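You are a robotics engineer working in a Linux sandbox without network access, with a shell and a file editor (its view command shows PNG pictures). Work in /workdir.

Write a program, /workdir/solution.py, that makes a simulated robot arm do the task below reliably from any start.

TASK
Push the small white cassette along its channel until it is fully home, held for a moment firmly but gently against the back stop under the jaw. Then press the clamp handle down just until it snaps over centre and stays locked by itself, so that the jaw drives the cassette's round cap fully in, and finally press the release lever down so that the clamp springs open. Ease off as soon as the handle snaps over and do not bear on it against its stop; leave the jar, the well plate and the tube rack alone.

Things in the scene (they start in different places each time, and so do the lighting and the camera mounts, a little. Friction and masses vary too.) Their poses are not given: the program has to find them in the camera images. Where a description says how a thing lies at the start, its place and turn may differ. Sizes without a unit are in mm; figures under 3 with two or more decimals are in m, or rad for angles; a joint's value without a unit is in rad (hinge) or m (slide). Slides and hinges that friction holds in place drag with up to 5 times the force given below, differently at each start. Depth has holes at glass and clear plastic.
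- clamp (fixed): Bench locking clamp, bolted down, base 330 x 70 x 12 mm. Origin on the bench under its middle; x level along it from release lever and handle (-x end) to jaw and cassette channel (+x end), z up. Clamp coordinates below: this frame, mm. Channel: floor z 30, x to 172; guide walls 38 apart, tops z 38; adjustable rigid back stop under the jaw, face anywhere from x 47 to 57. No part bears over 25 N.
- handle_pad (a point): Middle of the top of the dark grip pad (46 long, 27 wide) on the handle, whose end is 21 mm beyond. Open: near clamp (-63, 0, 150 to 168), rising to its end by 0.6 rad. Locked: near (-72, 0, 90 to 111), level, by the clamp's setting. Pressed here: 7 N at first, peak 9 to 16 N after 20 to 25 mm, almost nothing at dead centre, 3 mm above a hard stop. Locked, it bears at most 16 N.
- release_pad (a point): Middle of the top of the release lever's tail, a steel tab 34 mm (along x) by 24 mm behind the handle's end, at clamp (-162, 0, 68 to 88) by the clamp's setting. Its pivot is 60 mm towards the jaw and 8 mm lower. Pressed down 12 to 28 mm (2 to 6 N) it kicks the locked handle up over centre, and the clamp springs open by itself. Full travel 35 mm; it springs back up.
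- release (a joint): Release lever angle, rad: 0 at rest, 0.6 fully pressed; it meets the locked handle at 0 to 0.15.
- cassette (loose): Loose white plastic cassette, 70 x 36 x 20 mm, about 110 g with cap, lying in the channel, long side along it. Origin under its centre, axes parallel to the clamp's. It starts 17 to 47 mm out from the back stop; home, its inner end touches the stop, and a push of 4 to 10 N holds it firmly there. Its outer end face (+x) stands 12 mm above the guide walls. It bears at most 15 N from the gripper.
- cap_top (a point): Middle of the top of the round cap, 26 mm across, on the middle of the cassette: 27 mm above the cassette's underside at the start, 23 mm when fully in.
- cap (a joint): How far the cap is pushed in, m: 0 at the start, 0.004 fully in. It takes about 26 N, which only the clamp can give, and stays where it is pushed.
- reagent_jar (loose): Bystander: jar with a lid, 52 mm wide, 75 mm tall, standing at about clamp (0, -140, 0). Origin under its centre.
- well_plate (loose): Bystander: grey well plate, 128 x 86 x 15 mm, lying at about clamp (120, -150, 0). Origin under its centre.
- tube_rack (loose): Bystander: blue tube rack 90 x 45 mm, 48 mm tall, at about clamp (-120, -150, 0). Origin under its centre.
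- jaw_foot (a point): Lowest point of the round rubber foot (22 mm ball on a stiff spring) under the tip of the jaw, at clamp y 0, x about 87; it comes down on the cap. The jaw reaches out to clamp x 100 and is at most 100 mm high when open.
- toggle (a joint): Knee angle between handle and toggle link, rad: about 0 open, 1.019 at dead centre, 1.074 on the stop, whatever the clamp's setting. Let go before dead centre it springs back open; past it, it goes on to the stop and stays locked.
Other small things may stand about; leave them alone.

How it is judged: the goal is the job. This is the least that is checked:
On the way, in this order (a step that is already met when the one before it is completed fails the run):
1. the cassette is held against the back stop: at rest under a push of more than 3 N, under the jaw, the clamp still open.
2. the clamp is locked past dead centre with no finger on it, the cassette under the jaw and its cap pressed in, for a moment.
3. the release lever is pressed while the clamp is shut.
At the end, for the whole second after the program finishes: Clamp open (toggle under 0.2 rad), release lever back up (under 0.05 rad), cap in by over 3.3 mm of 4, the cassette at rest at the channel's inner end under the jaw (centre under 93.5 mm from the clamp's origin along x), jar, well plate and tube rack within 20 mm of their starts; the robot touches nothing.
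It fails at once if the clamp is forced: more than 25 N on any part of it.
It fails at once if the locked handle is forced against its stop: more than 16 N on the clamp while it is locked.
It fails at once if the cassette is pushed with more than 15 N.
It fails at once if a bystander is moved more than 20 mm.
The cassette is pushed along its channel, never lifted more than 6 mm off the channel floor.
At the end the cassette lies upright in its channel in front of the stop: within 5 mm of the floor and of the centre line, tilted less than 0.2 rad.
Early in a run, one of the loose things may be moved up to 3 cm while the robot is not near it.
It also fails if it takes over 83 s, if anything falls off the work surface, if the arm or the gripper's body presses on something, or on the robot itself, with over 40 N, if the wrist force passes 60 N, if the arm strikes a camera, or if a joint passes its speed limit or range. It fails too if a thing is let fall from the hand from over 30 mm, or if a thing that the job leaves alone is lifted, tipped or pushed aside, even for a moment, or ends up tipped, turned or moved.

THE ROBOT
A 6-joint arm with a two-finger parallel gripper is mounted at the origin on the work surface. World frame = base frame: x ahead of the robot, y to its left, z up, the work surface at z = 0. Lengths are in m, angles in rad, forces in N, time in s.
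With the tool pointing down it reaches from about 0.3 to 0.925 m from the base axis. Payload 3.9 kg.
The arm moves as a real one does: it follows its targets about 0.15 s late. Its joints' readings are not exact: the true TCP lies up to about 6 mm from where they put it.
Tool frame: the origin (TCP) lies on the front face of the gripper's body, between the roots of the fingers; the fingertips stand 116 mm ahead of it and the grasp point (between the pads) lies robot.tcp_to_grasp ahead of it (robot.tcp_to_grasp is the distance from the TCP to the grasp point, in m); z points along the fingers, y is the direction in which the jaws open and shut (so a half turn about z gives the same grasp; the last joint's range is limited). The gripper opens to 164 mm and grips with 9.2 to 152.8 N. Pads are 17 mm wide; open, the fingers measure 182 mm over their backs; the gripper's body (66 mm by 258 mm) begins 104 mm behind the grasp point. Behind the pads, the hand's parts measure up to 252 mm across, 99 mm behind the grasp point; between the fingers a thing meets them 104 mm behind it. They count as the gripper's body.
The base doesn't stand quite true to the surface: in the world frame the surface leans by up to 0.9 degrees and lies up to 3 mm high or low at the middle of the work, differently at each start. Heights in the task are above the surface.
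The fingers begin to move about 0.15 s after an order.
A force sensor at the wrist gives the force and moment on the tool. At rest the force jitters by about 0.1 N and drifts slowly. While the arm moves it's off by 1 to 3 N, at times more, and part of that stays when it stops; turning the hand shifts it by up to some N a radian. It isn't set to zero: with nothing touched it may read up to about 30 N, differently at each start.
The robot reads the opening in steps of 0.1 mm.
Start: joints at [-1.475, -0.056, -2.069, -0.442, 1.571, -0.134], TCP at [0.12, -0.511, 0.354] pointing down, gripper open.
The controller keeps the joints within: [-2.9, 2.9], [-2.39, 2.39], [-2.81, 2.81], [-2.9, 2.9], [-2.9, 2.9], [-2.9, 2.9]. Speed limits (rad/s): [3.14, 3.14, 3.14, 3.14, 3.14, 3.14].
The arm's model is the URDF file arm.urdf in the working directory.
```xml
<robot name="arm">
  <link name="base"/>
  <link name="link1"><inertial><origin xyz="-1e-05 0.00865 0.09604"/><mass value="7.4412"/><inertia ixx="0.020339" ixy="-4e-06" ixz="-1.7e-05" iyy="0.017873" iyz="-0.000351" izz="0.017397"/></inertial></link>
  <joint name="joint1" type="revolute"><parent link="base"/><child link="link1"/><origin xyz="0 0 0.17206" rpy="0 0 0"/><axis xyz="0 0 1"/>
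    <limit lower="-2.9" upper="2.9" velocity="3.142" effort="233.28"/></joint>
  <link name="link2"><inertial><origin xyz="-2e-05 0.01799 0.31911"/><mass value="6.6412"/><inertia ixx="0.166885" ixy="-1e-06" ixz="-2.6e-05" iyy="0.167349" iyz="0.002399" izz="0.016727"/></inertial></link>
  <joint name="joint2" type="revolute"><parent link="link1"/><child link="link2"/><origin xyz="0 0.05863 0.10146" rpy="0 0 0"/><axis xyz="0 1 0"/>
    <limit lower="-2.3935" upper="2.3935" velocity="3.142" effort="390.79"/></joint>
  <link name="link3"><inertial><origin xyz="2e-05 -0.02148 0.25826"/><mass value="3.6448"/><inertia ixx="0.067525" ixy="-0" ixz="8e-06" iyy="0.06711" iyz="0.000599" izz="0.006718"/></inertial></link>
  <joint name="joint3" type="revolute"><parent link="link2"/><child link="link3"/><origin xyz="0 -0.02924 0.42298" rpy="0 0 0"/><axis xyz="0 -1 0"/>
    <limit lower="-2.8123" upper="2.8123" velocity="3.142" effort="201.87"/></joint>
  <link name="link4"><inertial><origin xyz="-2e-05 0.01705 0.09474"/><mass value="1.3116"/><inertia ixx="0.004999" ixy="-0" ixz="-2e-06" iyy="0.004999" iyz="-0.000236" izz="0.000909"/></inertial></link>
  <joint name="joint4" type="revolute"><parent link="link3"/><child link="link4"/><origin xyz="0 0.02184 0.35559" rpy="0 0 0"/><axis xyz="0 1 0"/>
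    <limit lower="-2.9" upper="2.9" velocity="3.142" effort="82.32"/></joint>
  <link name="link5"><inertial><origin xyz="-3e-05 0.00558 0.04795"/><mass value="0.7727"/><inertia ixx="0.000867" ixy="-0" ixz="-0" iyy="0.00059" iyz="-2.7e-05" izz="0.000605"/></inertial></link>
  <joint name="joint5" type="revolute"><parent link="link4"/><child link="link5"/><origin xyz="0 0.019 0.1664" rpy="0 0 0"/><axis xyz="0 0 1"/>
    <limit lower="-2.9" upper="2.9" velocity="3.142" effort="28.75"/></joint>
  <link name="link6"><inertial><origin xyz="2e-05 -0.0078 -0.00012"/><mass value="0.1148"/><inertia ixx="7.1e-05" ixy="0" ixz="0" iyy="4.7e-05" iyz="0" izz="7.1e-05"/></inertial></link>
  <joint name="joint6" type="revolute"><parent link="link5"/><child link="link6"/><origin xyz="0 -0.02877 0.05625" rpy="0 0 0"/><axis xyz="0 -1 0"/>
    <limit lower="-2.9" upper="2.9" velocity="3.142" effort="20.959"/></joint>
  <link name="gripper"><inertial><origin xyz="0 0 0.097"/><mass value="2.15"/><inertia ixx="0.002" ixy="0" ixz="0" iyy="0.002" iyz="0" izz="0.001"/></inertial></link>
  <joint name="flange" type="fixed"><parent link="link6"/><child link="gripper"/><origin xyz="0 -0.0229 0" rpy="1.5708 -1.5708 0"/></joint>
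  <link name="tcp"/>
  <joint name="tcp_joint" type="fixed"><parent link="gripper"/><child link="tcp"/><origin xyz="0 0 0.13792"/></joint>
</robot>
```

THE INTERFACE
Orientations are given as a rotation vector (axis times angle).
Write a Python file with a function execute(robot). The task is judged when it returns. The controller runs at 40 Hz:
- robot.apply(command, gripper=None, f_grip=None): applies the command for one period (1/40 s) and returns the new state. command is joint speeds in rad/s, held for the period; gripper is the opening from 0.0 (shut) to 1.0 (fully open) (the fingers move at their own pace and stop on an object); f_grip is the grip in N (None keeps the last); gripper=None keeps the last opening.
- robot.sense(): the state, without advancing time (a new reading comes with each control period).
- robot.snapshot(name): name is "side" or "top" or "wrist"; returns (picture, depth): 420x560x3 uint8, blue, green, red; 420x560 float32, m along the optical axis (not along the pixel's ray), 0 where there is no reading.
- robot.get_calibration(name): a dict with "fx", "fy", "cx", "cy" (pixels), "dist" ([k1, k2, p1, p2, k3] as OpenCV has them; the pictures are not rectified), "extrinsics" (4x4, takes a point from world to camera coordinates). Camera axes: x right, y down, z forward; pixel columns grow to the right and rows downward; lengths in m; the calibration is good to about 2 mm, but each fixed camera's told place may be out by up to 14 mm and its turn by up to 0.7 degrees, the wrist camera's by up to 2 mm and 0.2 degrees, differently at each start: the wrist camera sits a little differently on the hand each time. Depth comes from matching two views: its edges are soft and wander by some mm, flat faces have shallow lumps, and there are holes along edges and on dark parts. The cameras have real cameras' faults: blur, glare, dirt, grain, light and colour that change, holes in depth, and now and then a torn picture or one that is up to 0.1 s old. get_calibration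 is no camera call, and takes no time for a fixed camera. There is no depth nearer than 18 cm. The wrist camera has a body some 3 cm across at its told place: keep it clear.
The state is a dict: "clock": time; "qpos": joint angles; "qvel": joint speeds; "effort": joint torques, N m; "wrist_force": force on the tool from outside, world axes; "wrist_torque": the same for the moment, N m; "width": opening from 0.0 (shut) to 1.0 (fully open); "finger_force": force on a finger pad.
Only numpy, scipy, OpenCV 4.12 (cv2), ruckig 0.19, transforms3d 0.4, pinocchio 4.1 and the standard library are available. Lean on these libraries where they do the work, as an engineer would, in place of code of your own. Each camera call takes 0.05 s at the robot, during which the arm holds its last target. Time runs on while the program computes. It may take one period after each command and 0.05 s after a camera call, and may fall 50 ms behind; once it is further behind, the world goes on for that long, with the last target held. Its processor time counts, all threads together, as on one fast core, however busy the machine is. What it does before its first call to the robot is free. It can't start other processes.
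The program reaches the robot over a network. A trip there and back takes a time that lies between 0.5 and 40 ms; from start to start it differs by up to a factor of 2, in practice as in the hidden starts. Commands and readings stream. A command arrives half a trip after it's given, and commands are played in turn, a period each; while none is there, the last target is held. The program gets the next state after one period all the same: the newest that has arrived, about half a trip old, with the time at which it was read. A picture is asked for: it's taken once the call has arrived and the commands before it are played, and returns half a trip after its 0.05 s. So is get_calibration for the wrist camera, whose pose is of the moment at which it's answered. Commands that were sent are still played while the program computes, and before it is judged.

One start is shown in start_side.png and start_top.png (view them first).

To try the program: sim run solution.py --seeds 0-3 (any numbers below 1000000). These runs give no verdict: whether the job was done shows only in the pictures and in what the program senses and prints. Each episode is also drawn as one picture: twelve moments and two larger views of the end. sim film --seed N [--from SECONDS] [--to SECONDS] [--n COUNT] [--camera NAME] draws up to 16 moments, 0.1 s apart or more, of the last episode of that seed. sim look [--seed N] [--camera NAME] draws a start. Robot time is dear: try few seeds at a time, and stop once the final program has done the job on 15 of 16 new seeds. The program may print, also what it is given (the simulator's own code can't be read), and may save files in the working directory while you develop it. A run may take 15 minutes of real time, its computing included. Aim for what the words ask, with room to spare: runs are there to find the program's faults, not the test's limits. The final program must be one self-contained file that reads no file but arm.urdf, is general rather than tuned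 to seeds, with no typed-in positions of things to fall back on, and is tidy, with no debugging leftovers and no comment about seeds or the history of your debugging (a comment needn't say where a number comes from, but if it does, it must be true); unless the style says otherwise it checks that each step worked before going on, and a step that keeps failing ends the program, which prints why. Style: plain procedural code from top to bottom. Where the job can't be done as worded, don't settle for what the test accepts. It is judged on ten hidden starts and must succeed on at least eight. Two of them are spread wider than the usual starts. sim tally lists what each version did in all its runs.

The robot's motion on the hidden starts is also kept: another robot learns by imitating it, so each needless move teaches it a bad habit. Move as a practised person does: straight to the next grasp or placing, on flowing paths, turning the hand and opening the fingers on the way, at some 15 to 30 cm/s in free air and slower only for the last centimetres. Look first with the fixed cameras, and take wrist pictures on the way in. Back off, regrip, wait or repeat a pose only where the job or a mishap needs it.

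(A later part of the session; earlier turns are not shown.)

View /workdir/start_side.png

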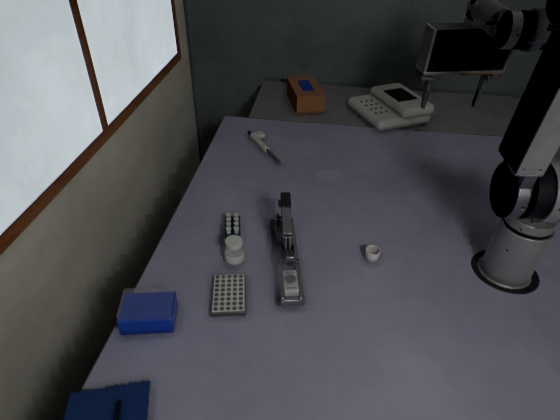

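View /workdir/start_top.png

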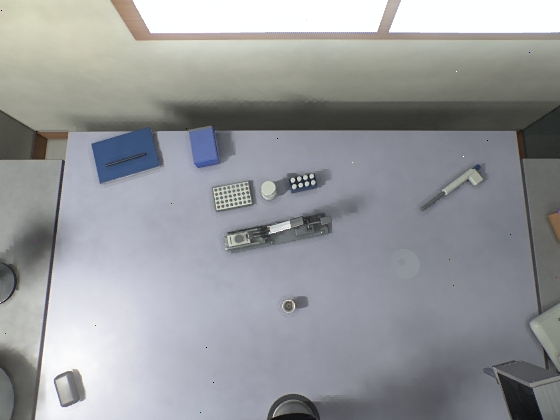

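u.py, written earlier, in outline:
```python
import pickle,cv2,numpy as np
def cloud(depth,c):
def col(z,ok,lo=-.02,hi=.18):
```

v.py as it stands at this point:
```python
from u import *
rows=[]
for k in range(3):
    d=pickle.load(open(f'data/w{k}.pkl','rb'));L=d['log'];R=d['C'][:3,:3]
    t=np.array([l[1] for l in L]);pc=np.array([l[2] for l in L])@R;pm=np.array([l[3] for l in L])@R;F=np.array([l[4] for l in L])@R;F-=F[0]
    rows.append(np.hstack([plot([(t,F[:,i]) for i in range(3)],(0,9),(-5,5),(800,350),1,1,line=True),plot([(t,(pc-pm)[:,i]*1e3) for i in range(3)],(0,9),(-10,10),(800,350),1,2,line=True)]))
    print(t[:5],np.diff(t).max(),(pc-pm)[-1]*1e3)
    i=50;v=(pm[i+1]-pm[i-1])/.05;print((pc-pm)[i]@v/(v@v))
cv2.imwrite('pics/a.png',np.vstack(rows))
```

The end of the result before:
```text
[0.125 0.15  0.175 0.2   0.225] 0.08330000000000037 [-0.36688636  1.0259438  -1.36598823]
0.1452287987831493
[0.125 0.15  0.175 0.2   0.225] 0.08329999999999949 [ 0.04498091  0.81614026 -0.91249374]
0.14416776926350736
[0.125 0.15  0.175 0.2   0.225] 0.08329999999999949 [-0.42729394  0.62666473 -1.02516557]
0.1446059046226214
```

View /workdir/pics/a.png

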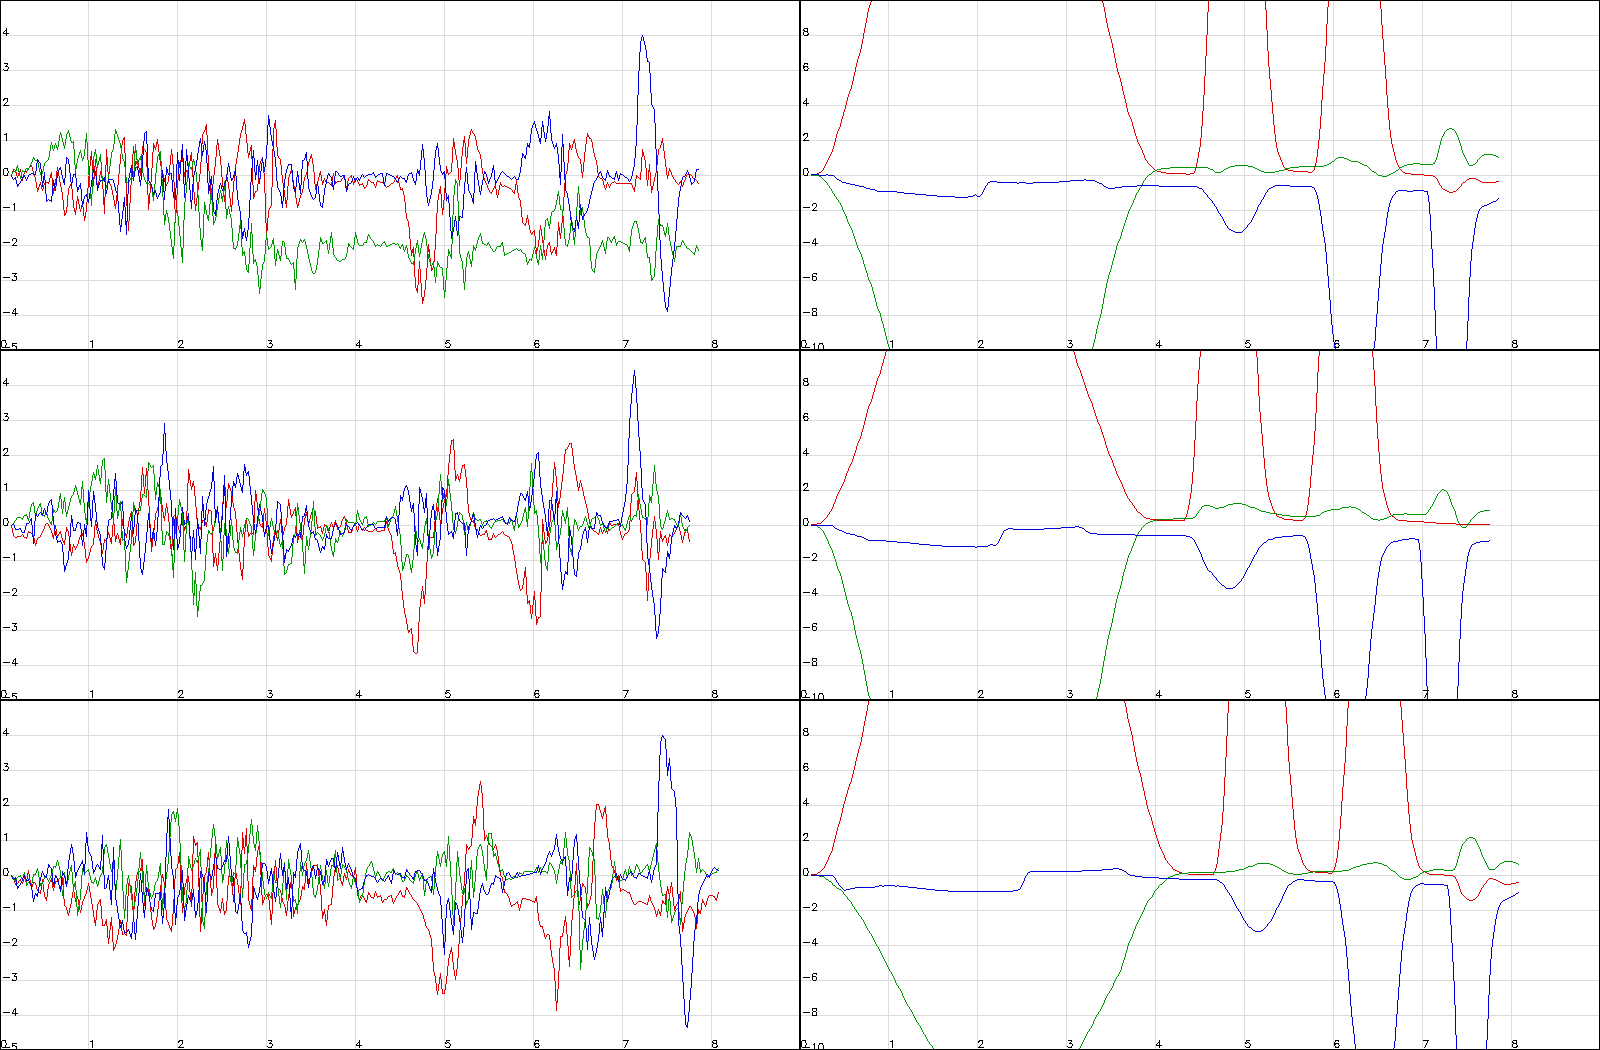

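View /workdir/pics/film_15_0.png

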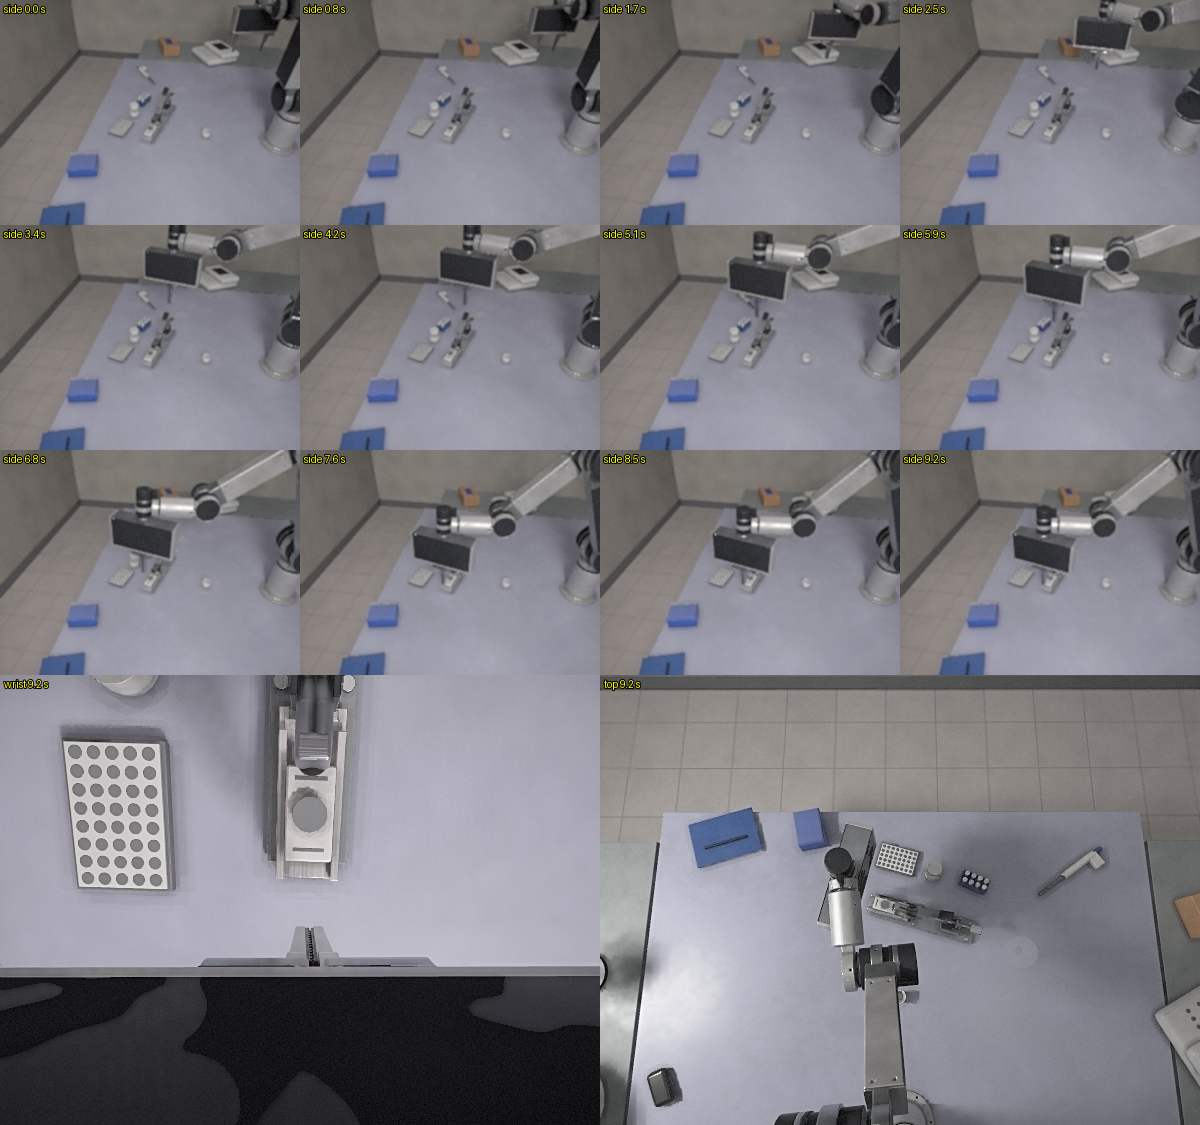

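```bash
cd /workdir; cat >> lib.py <<'E'
def look(C,d):
    (im,dp),c=A.r.snapshot('wrist'),A.r.get_calibration('wrist');d['pics'].append(((im,dp),c,A.tag))
    P=cloud(dp,c);return (P-C.translation)@C.rotation
def F(C): return C.rotation.T@A.s['wrist_force']
def tare(C,n=8):
    f=[]
    for _ in range(n): step(A.p);f.append(F(C))
    return np.mean(f,0)
E
cat lib.py > e2.py; cat >> e2.py <<'E'
def execute(robot):
    C=coarse(robot);init(robot);R=C.rotation@DOWN;d={'C0':C.homogeneous,'pics':[]}
    W=lambda *p:C.act(np.array(p,float))
    move(W(0.,0,.23),R);move(W(.20,0,.10));hold(.3);P=look(C,d)
    co=plane(P[(P[:,2]<.025)&(abs(P[:,1])<.2)&(abs(P[:,2])<.03)&((P[:,1]>.045)|(P[:,0]>.19))]);P[:,2]-=P[:,:2]@co[:2]+co[2]
    P=P[(abs(P[:,1])<.05)&(P[:,0]>.06)&(P[:,0]<.19)]
    cas=P[(P[:,2]>.045)&(P[:,2]<.06)&(P[:,0]>.11)];ch=P[(P[:,2]>.025)&(P[:,2]<.042)]
    y=np.percentile(cas[:,1],[3,97]).mean();e=np.percentile(ch[:,0],99.5);face=np.percentile(cas[:,0],99)
    print(co,y,e,face)
    C=C*pin.SE3(np.eye(3),np.array([e-.172,y,co[2]+.13*co[0]]));face-=e-.172;d['C']=C.homogeneous
    move(W(face+.018,0,.07));move(W(face+.018,0,.04));hold(.2);f0=tare(C);A.tag='push'
    while C.actInv(A.p)[0]>.118:
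        x=C.actInv(A.p)[0];f=(F(C)-f0)[0]
        if f>5:break
        step(A.p-C.rotation[:,0]*DT*(.02 if x>.141 else .003))
    hold(1);A.tag='back';move(A.p+C.rotation[:,0]*.01);move(W(.145,0,.2));move(W(-.058,0,.205));hold(.3);P=look(C,d)
    tab=P[(abs(P[:,0]+.162)<.03)&(abs(P[:,1])<.035)&(P[:,2]>.06)&(P[:,2]<.1)];zt=np.percentile(tab[:,2],70);tab=tab[tab[:,2]>zt-.004];yt=np.percentile(tab[:,1],[5,95]).mean()
    h=P[(abs(P[:,0]+.065)<.02)&(abs(P[:,1])<.035)&(P[:,2]>.14)&(P[:,2]<.19)];yh=np.percentile(h[:,1],[5,95]).mean();zh=np.median(h[abs(h[:,0]+.066)<.003,2])
    print(zt,yt,yh,zh,np.percentile(tab[:,0],1),np.percentile(h[:,0],1))
    move(W(-.058,yh,zh+.01));hold(.2);f0=tare(C);A.tag='press';low=False;pk=0
    while C.actInv(A.p)[2]>.083:
        z=C.actInv(A.p)[2];f=(F(C)-f0)[2];pk=max(pk,f)
        if np.linalg.norm(F(C)-f0)>20:print('force');break
        if pk>7 and f<1.5:low=True
        if low and f>3.5:break
        step(A.p+C.rotation@np.array([-.2,0,-1])*DT*(.003 if pk>7 and f<4 else .012))
    hold(.4);A.tag='up';move(A.p+[0,0,.02]);hold(.3);look(C,d);move(W(-.166,yt,zt+.045));move(W(-.166,yt,zt+.008));hold(.2);f0=tare(C);A.tag='rel'
    while C.actInv(A.p)[2]>zt-.03 and (F(C)-f0)[2]<12: step(A.p+np.array([0,0,-.012*DT]))
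    hold(.3);A.tag='end';move(W(-.166,yt,zt+.06));hold(.3);look(C,d)
    save('c',d)
E
sim run e2.py --seeds 0-1
cat > pl.py <<'E'
from u import *
import sys
rows=[]
for k in sys.argv[1:]:
    d=pickle.load(open(f'data/{k}.pkl','rb'));L=d['log'];R=d['C'][:3,:3];o=d['C'][:3,3]
    tag=np.array([l[0] for l in L]);t=np.array([l[1] for l in L]);pc=(np.array([l[2] for l in L])-o)@R*1e3;pm=(np.array([l[3] for l in L])-o)@R*1e3;F=np.array([l[4] for l in L])@R
    r1=[];r2=[]
    for tg,ax,xr in [('push',0,(120,150)),('press',2,(85,180)),('rel',2,(35,100))]:
        i=np.where(tag==tg)[0]
        if len(i)==0: r1.append(np.zeros((300,600,3),np.uint8));r2.append(r1[-1]);continue
        f=F[i]-F[i[0]-6:i[0]].mean(0)
        r1.append(plot([(pm[i,ax],f[:,j]) for j in range(3)],xr,(-6,18),(600,300),5,2,k+tg,True))
        r2.append(plot([(t[i],f[:,j]) for j in range(3)]+[(t[i],(pm-pc)[i,ax])],(t[i[0]],t[i[-1]]),(-6,18),(600,300),.5 if t[i[-1]]-t[i[0]]<6 else 1,2,k+tg,True))
    rows+=[np.hstack(r1),np.hstack(r2)]
cv2.imwrite('pics/a.png',np.vstack(rows))
E
python3 pl.py c0 c1
```

View /workdir/pics/a.png

```text
seed 0: ran (35.01 s)
  peaks (forces smoothed over 0.04 s; joint_speed as a share of its limit): {'wrist_N': 13.54, 'joint_speed': 0.28}
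  printed:
    [ 0.00896376  0.00762639 -0.00236794] -0.0003712542454078257 0.17113160953686624 0.15451924305523082
    0.08347446238084721 0.009043619547608212 0.004837038206652304 0.17137731565367753 -0.17475368125637442 -0.07672916639284168
    saved c 0
seed 1: ran (35.56 s)
  peaks (forces smoothed over 0.04 s; joint_speed as a share of its limit): {'wrist_N': 13.02, 'joint_speed': 0.37}
  printed:
    [ 0.00672228  0.01944095 -0.00275399] -0.0021021309880447222 0.16913737712627785 0.156236323102684
    0.07503360732303685 0.0014597026524281213 -0.0008933702089531804 0.15959557468923508 -0.1721903138260915 -0.08295112887128432
    saved c 1
seed 0 drawn, picture: /workdir/pics/film_17_0.png
seed 1 drawn, picture: /workdir/pics/film_17_1.png
2 run
```

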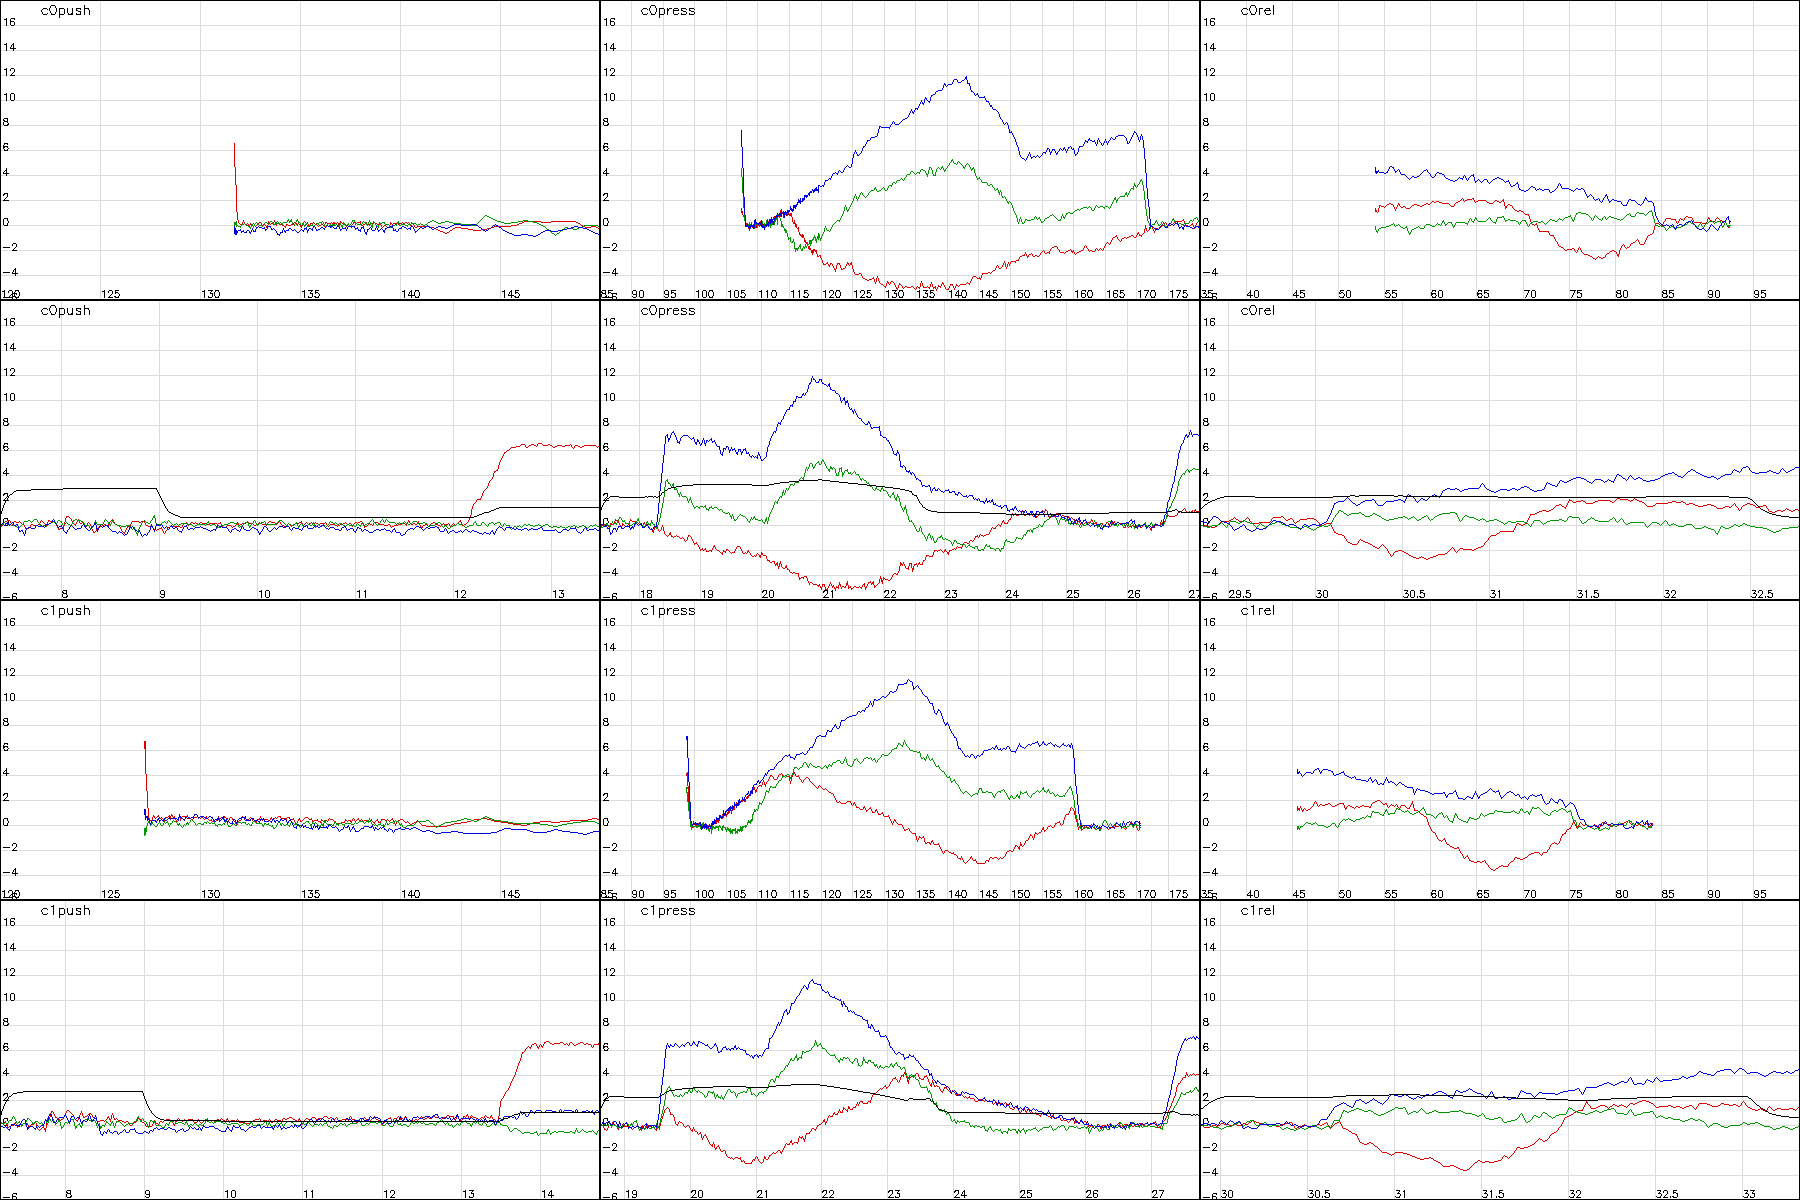

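```bash
cd /workdir; cat > v.py <<'E'
from u import *
import sys
for k in sys.argv[1:]:
    d=pickle.load(open(f'data/{k}.pkl','rb'));rows=[];Ci=np.linalg.inv(d['C'])
    for (im,dp),c,_ in d['pics']:
        P=cloud(dp,c)@Ci[:3,:3].T+Ci[:3,3];s=(dp>0)&(abs(P[...,1])<.025)
        rows.append(np.hstack([cv2.resize(np.hstack([im[:290,180:380],col(P[...,2],dp>0)[:290,180:380]]),(600,435),interpolation=cv2.INTER_CUBIC),plot([(P[s][:,0]*1e3,P[s][:,2]*1e3)],(-220,240),(-20,250),(920,435),20,20)]))
    cv2.imwrite(f'pics/{k}.png',np.vstack(rows))
E
python3 v.py c0 c1; sim film --seed 0 --from 26 --to 33.5 --n 16 --camera side
```

View /workdir/pics/c0.png

View /workdir/pics/film_17_0.png

```text
picture: /workdir/pics/part_0_0.png
```

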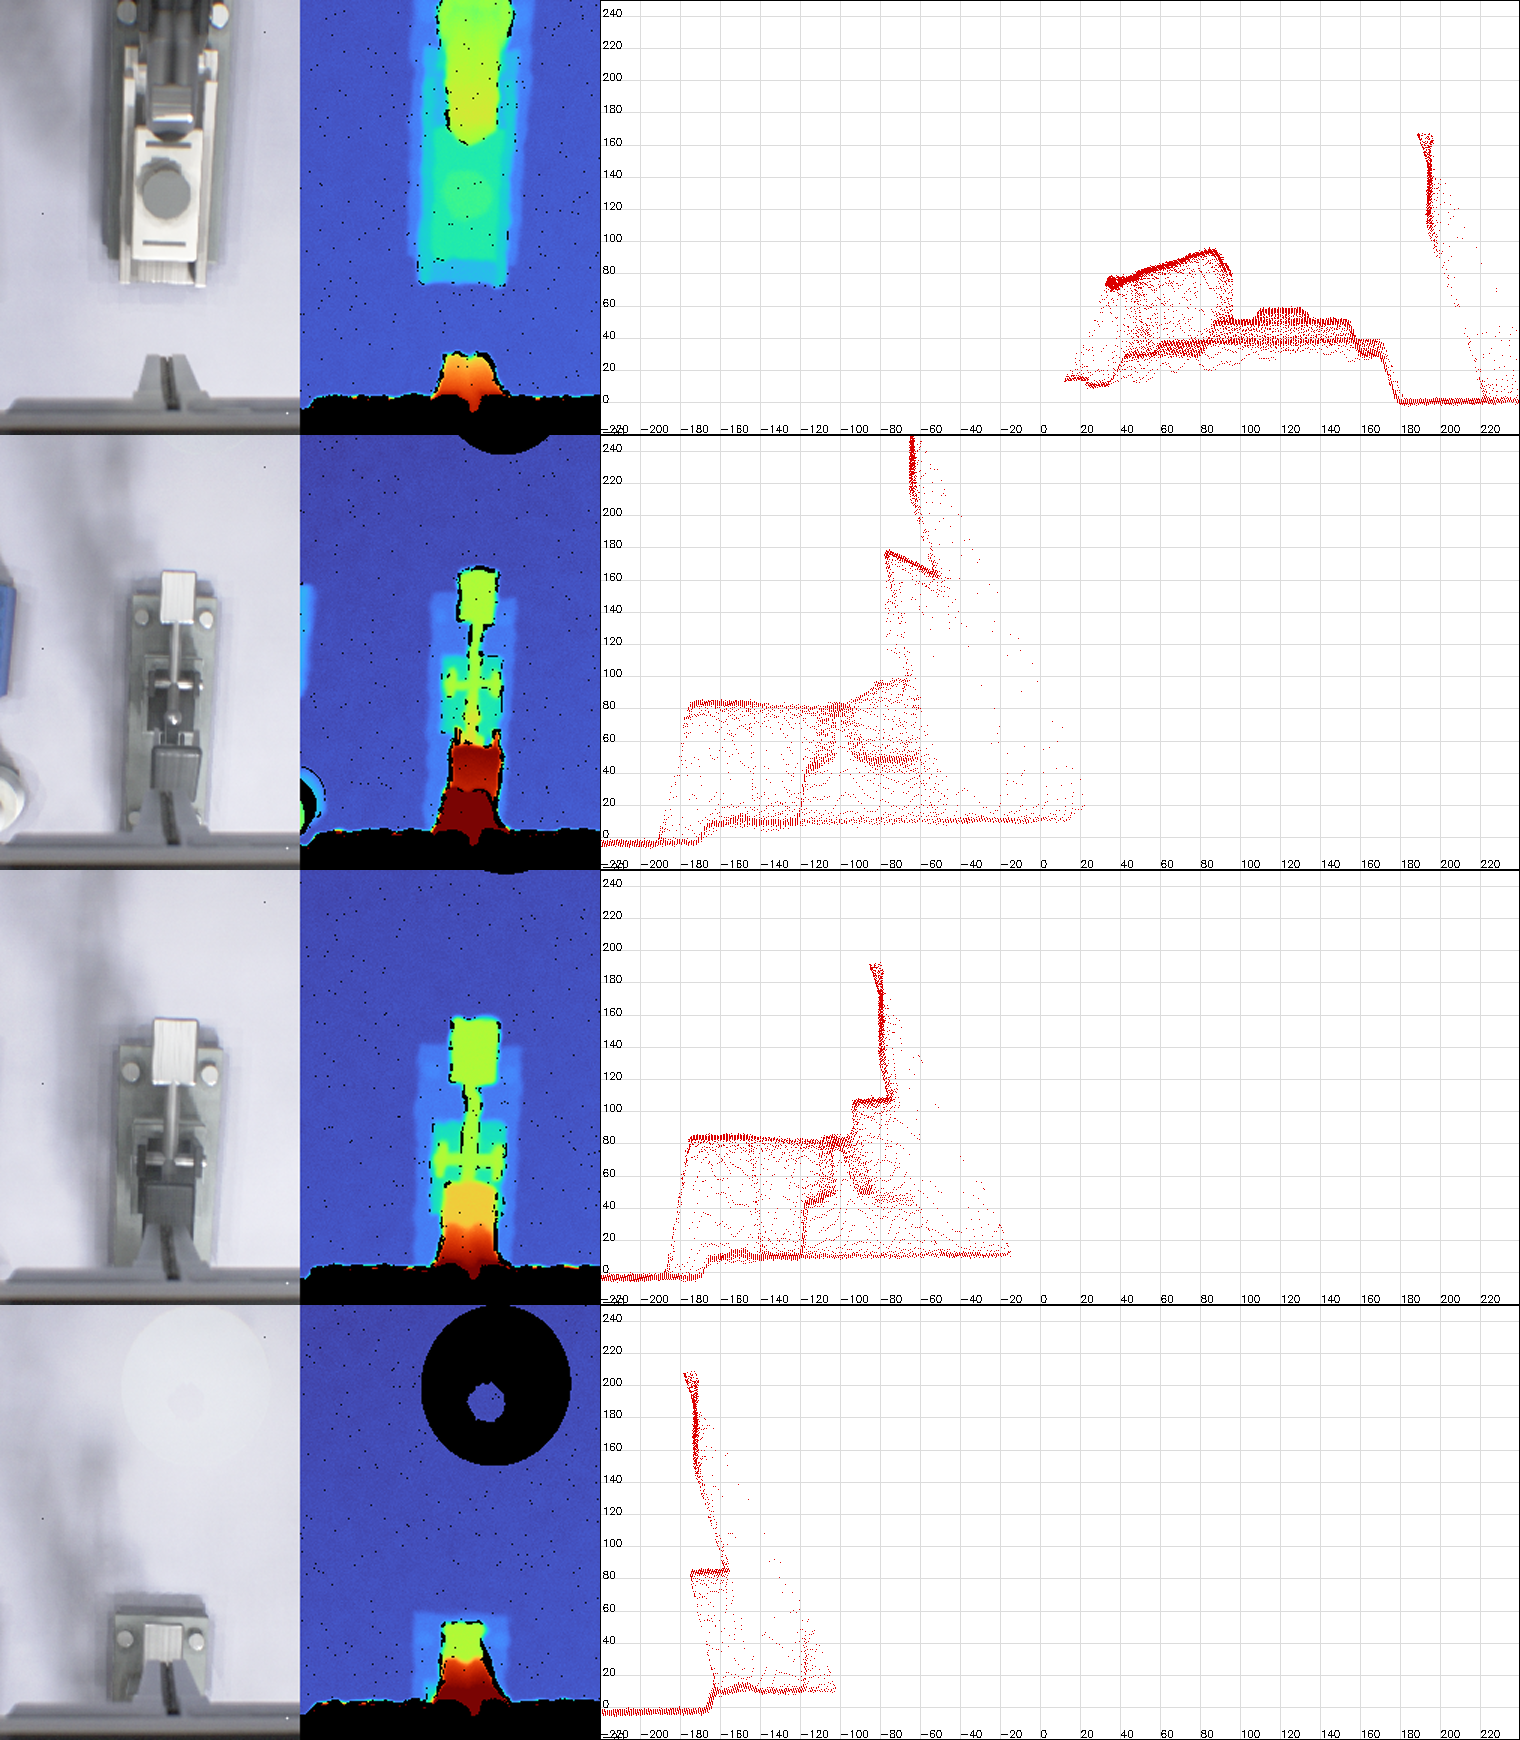

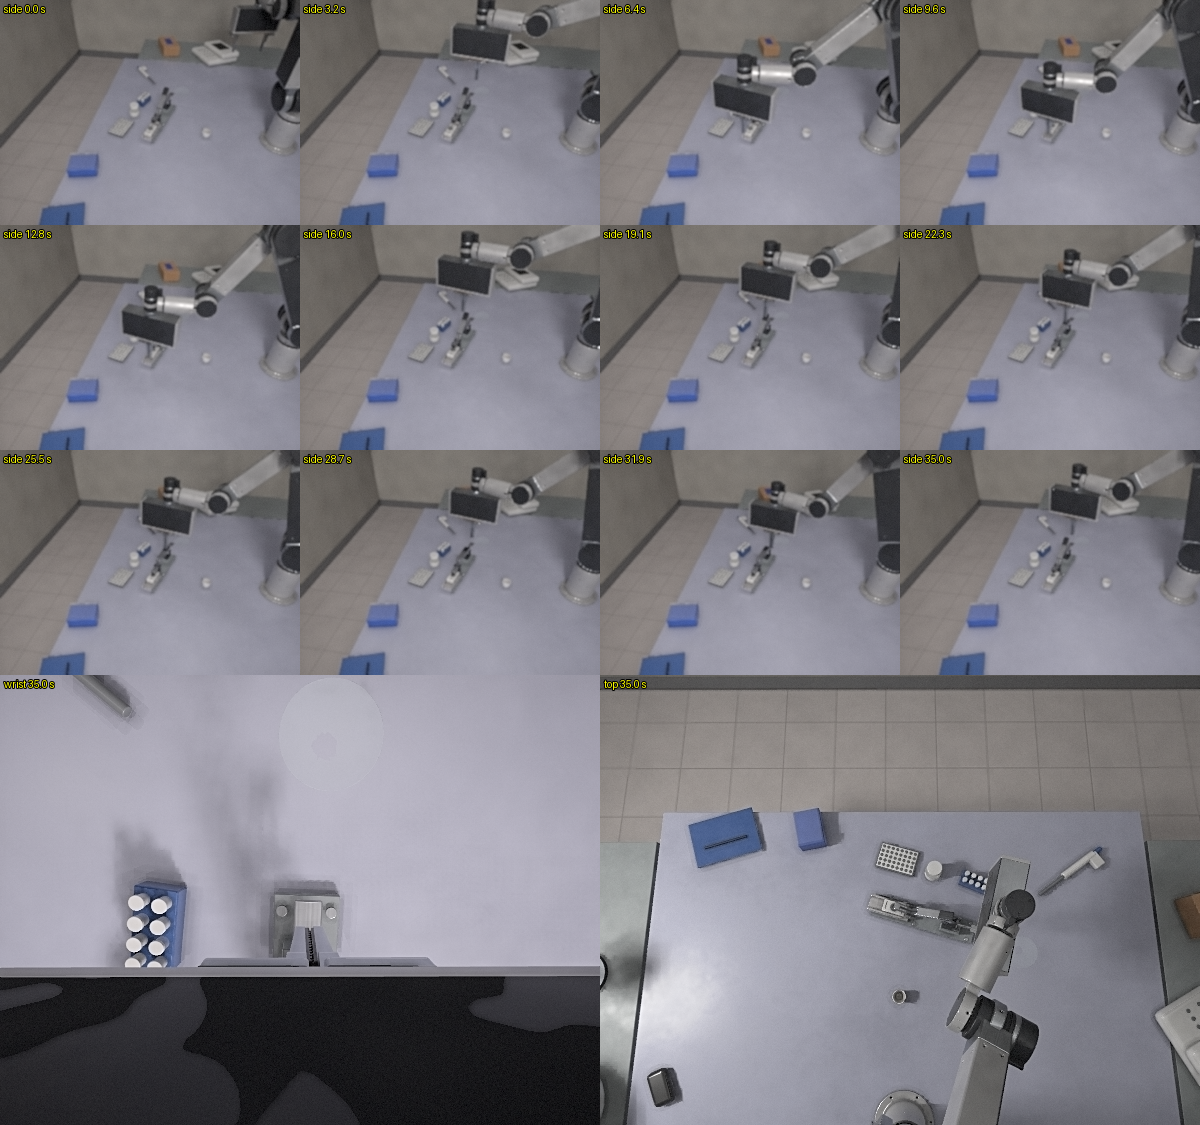

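```bash
cd /workdir; python3 - <<'E'
s=open('e2.py').read()
s=s.replace("""        if pk>7 and f<1.5""","""        if z<nxt and f>2.5:
            nxt=z-.006;hold(.3);Q=look(C,d);d['pics'].pop();m=C.actInv(fk(A.s['qpos'])[0]);Q=Q[(abs(Q[:,1]-yh)<.008)&(Q[:,0]>-.1)&(Q[:,0]<m[0]-.011)&(Q[:,2]>m[2]-.003)&(Q[:,2]<m[2]+.015)]
            b=np.polyfit(Q[:,0],Q[:,2],1);Q=Q[abs(Q[:,2]-np.polyval(b,Q[:,0]))<.002]
            print((m*1e3).round(1),(np.percentile(Q[:,0],2)*1e3).round(1),(np.percentile(Q[:,2],90)*1e3).round(1),(F(C)-f0).round(1))
        if pk>7 and f<1.5""").replace("low=False;","low=False;nxt=1;")
s=s.replace("    save('c',d)","    move(W(-.166,0,.23));move(W(.17,0,.23));move(W(.20,0,.10));hold(.3);look(C,d)\n    save('c',d)")
s=s.replace("-.058","-.060")
open('e3.py','w').write(s)
E
sim run e3.py --seeds 0-2; python3 v.py c2 c3 c4; cat > z.py <<'E'
from u import *
import sys
out=[]
for k in sys.argv[1:]:
    d=pickle.load(open(f'data/{k}.pkl','rb'));L=d['log'];R=d['C'][:3,:3];o=d['C'][:3,3]
    tag=np.array([l[0] for l in L]);pm=(np.array([l[3] for l in L])-o)@R*1e3;F=np.array([l[4] for l in L])@R
    i=np.where(tag=='press')[0];f=F[i]-F[i[0]-6:i[0]].mean(0);z=pm[i,2].min()
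    out.append(plot([(pm[i,2]-z,f[:,j]) for j in range(3)],(-1,14),(-1.5,4),(800,330),1,.5,k,True))
out+=[out[-1]*0]*(len(out)%2)
cv2.imwrite('pics/a.png',np.vstack([np.hstack(out[i:i+2]) for i in range(0,len(out),2)]))
E
python3 z.py c0 c1 c2 c3 c4; python3 -c "
import cv2,numpy as np
cv2.imwrite('pics/b.png',np.vstack([cv2.imread(f'pics/c{k}.png')[-435:] for k in (2,3,4)]))"
```

View /workdir/pics/a.png

View /workdir/pics/b.png

```text
seed 0: ran (42.69 s, 0.06 s of it while the program computed)
  peaks (forces smoothed over 0.04 s; joint_speed as a share of its limit): {'wrist_N': 13.53, 'joint_speed': 0.28}
  printed:
    [ 0.00896376  0.00762639 -0.00236794] -0.0003712542454078257 0.17113160953686624 0.15451924305523082
    0.0836541006311547 0.009074218341147234 0.004831147055395259 0.1721438319066696 -0.17497623581997232 -0.07684039048720004
    [-62.7   3.9 171.7] -77.5 176.5 [-1.   3.2  6.6]
    [-64.3   3.6 165.7] -81.5 170.7 [-1.9  1.3  6.5]
    [-65.7   3.5 159.4] -83.5 164.6 [-2.2  0.4  6. ]
    [-67.1   3.6 153. ] -86.1 157.2 [-2.5  0.1  5.3]
    [-69.    3.4 147.1] -87.6 150.9 [-3.9  3.1  9.9]
    [-70.6   3.4 140.8] -89.4 144.3 [-5.   4.6 11.2]
    [-72.    3.6 134.3] -90.5 137.1 [-5.5  3.5  8.6]
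    [-73.1   3.8 127.7] -91.5 129.8 [-4.8  2.5  6.4]
    [-72.6   4.2 120.8] -93.1 122.3 [-2.7 -1.1  3.4]
    [-75.1   4.1 107.4] -93.9 106.9 [1.3 3.2 5.6]
    saved c 2
seed 1: ran (43.38 s, 0.06 s of it while the program computed)
  peaks (forces smoothed over 0.04 s; joint_speed as a share of its limit): {'wrist_N': 12.74, 'joint_speed': 0.37}
  printed:
    [ 0.00672228  0.01944095 -0.00275399] -0.0021021309880447222 0.16913737712627785 0.156236323102684
    0.07504856578159451 0.0013762479352996252 -0.0010680116736848906 0.15989862427706866 -0.17231505303189812 -0.08308867615220439
    [-62.6  -1.8 160.2] -84.9 166.8 [1.3 2.1 5.5]
    [-64.7  -1.7 154.2] -88.0 160.0 [-1.3  2.   6. ]
    [-66.3  -1.6 147.9] -88.8 153.2 [-2.5  2.1  5.7]
    [-67.8  -1.6 141.7] -90.7 145.6 [-2.7  3.1  7.1]
    [-69.1  -1.6 135.5] -92.0 138.6 [-0.9  5.5 10.7]
    [-70.   -1.4 128.9] -92.9 131.3 [0.6 5.3 9.6]
    [-70.7  -1.2 122.1] -93.2 123.8 [1.8 4.3 7.4]
    [-71.1  -1.  115.3] -93.4 115.6 [4.3 4.4 5.1]
    [-72.5  -1.6 109.5] -93.8 108.9 [3.1 0.7 3.2]
    [-74.7  -1.7  98.5] -89.2 96.4 [3.1 2.4 6.2]
    saved c 3
seed 2: ran (42.93 s)
  peaks (forces smoothed over 0.04 s; joint_speed as a share of its limit): {'wrist_N': 13.64, 'joint_speed': 0.39}
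  printed:
    [ 0.00892196  0.00898211 -0.00201386] 0.012991554594686256 0.16414452734377435 0.1379057925254327
    0.07924258496116066 -0.0014213843503150902 -0.0013445282073552825 0.1664984002842114 -0.17531120347936793 -0.08006876128828383
    [-62.6  -2.  165. ] -79.2 171.5 [-1.1  3.3  7.2]
    [-64.2  -2.3 158.9] -82.3 165.1 [-2.3  1.6  6.7]
    [-65.6  -2.4 152.6] -84.9 158.9 [-2.5  0.4  6. ]
    [-66.9  -2.4 146.3] -86.4 152.0 [-3.   0.6  6. ]
    [-68.6  -2.6 140.3] -89.0 145.3 [-4.8  3.4 10.8]
    [-70.   -2.6 133.9] -90.2 138.2 [-4.9  3.7 11.2]
    [-71.1  -2.5 127.5] -91.0 131.2 [-2.7  2.5  8.5]
    [-72.   -2.3 121. ] -92.3 123.9 [-1.7  1.   6.3]
    [-72.5  -1.7 114.4] -92.2 116.6 [-0.8 -2.7  3.4]
    [-75.1  -1.7 101.2] -91.3 100.9 [0.3 3.4 6.1]
    saved c 4
seed 0 drawn, picture: /workdir/pics/film_20_0.png
seed 1 drawn, picture: /workdir/pics/film_20_1.png
seed 2 drawn, picture: /workdir/pics/film_20_2.png
3 run
```

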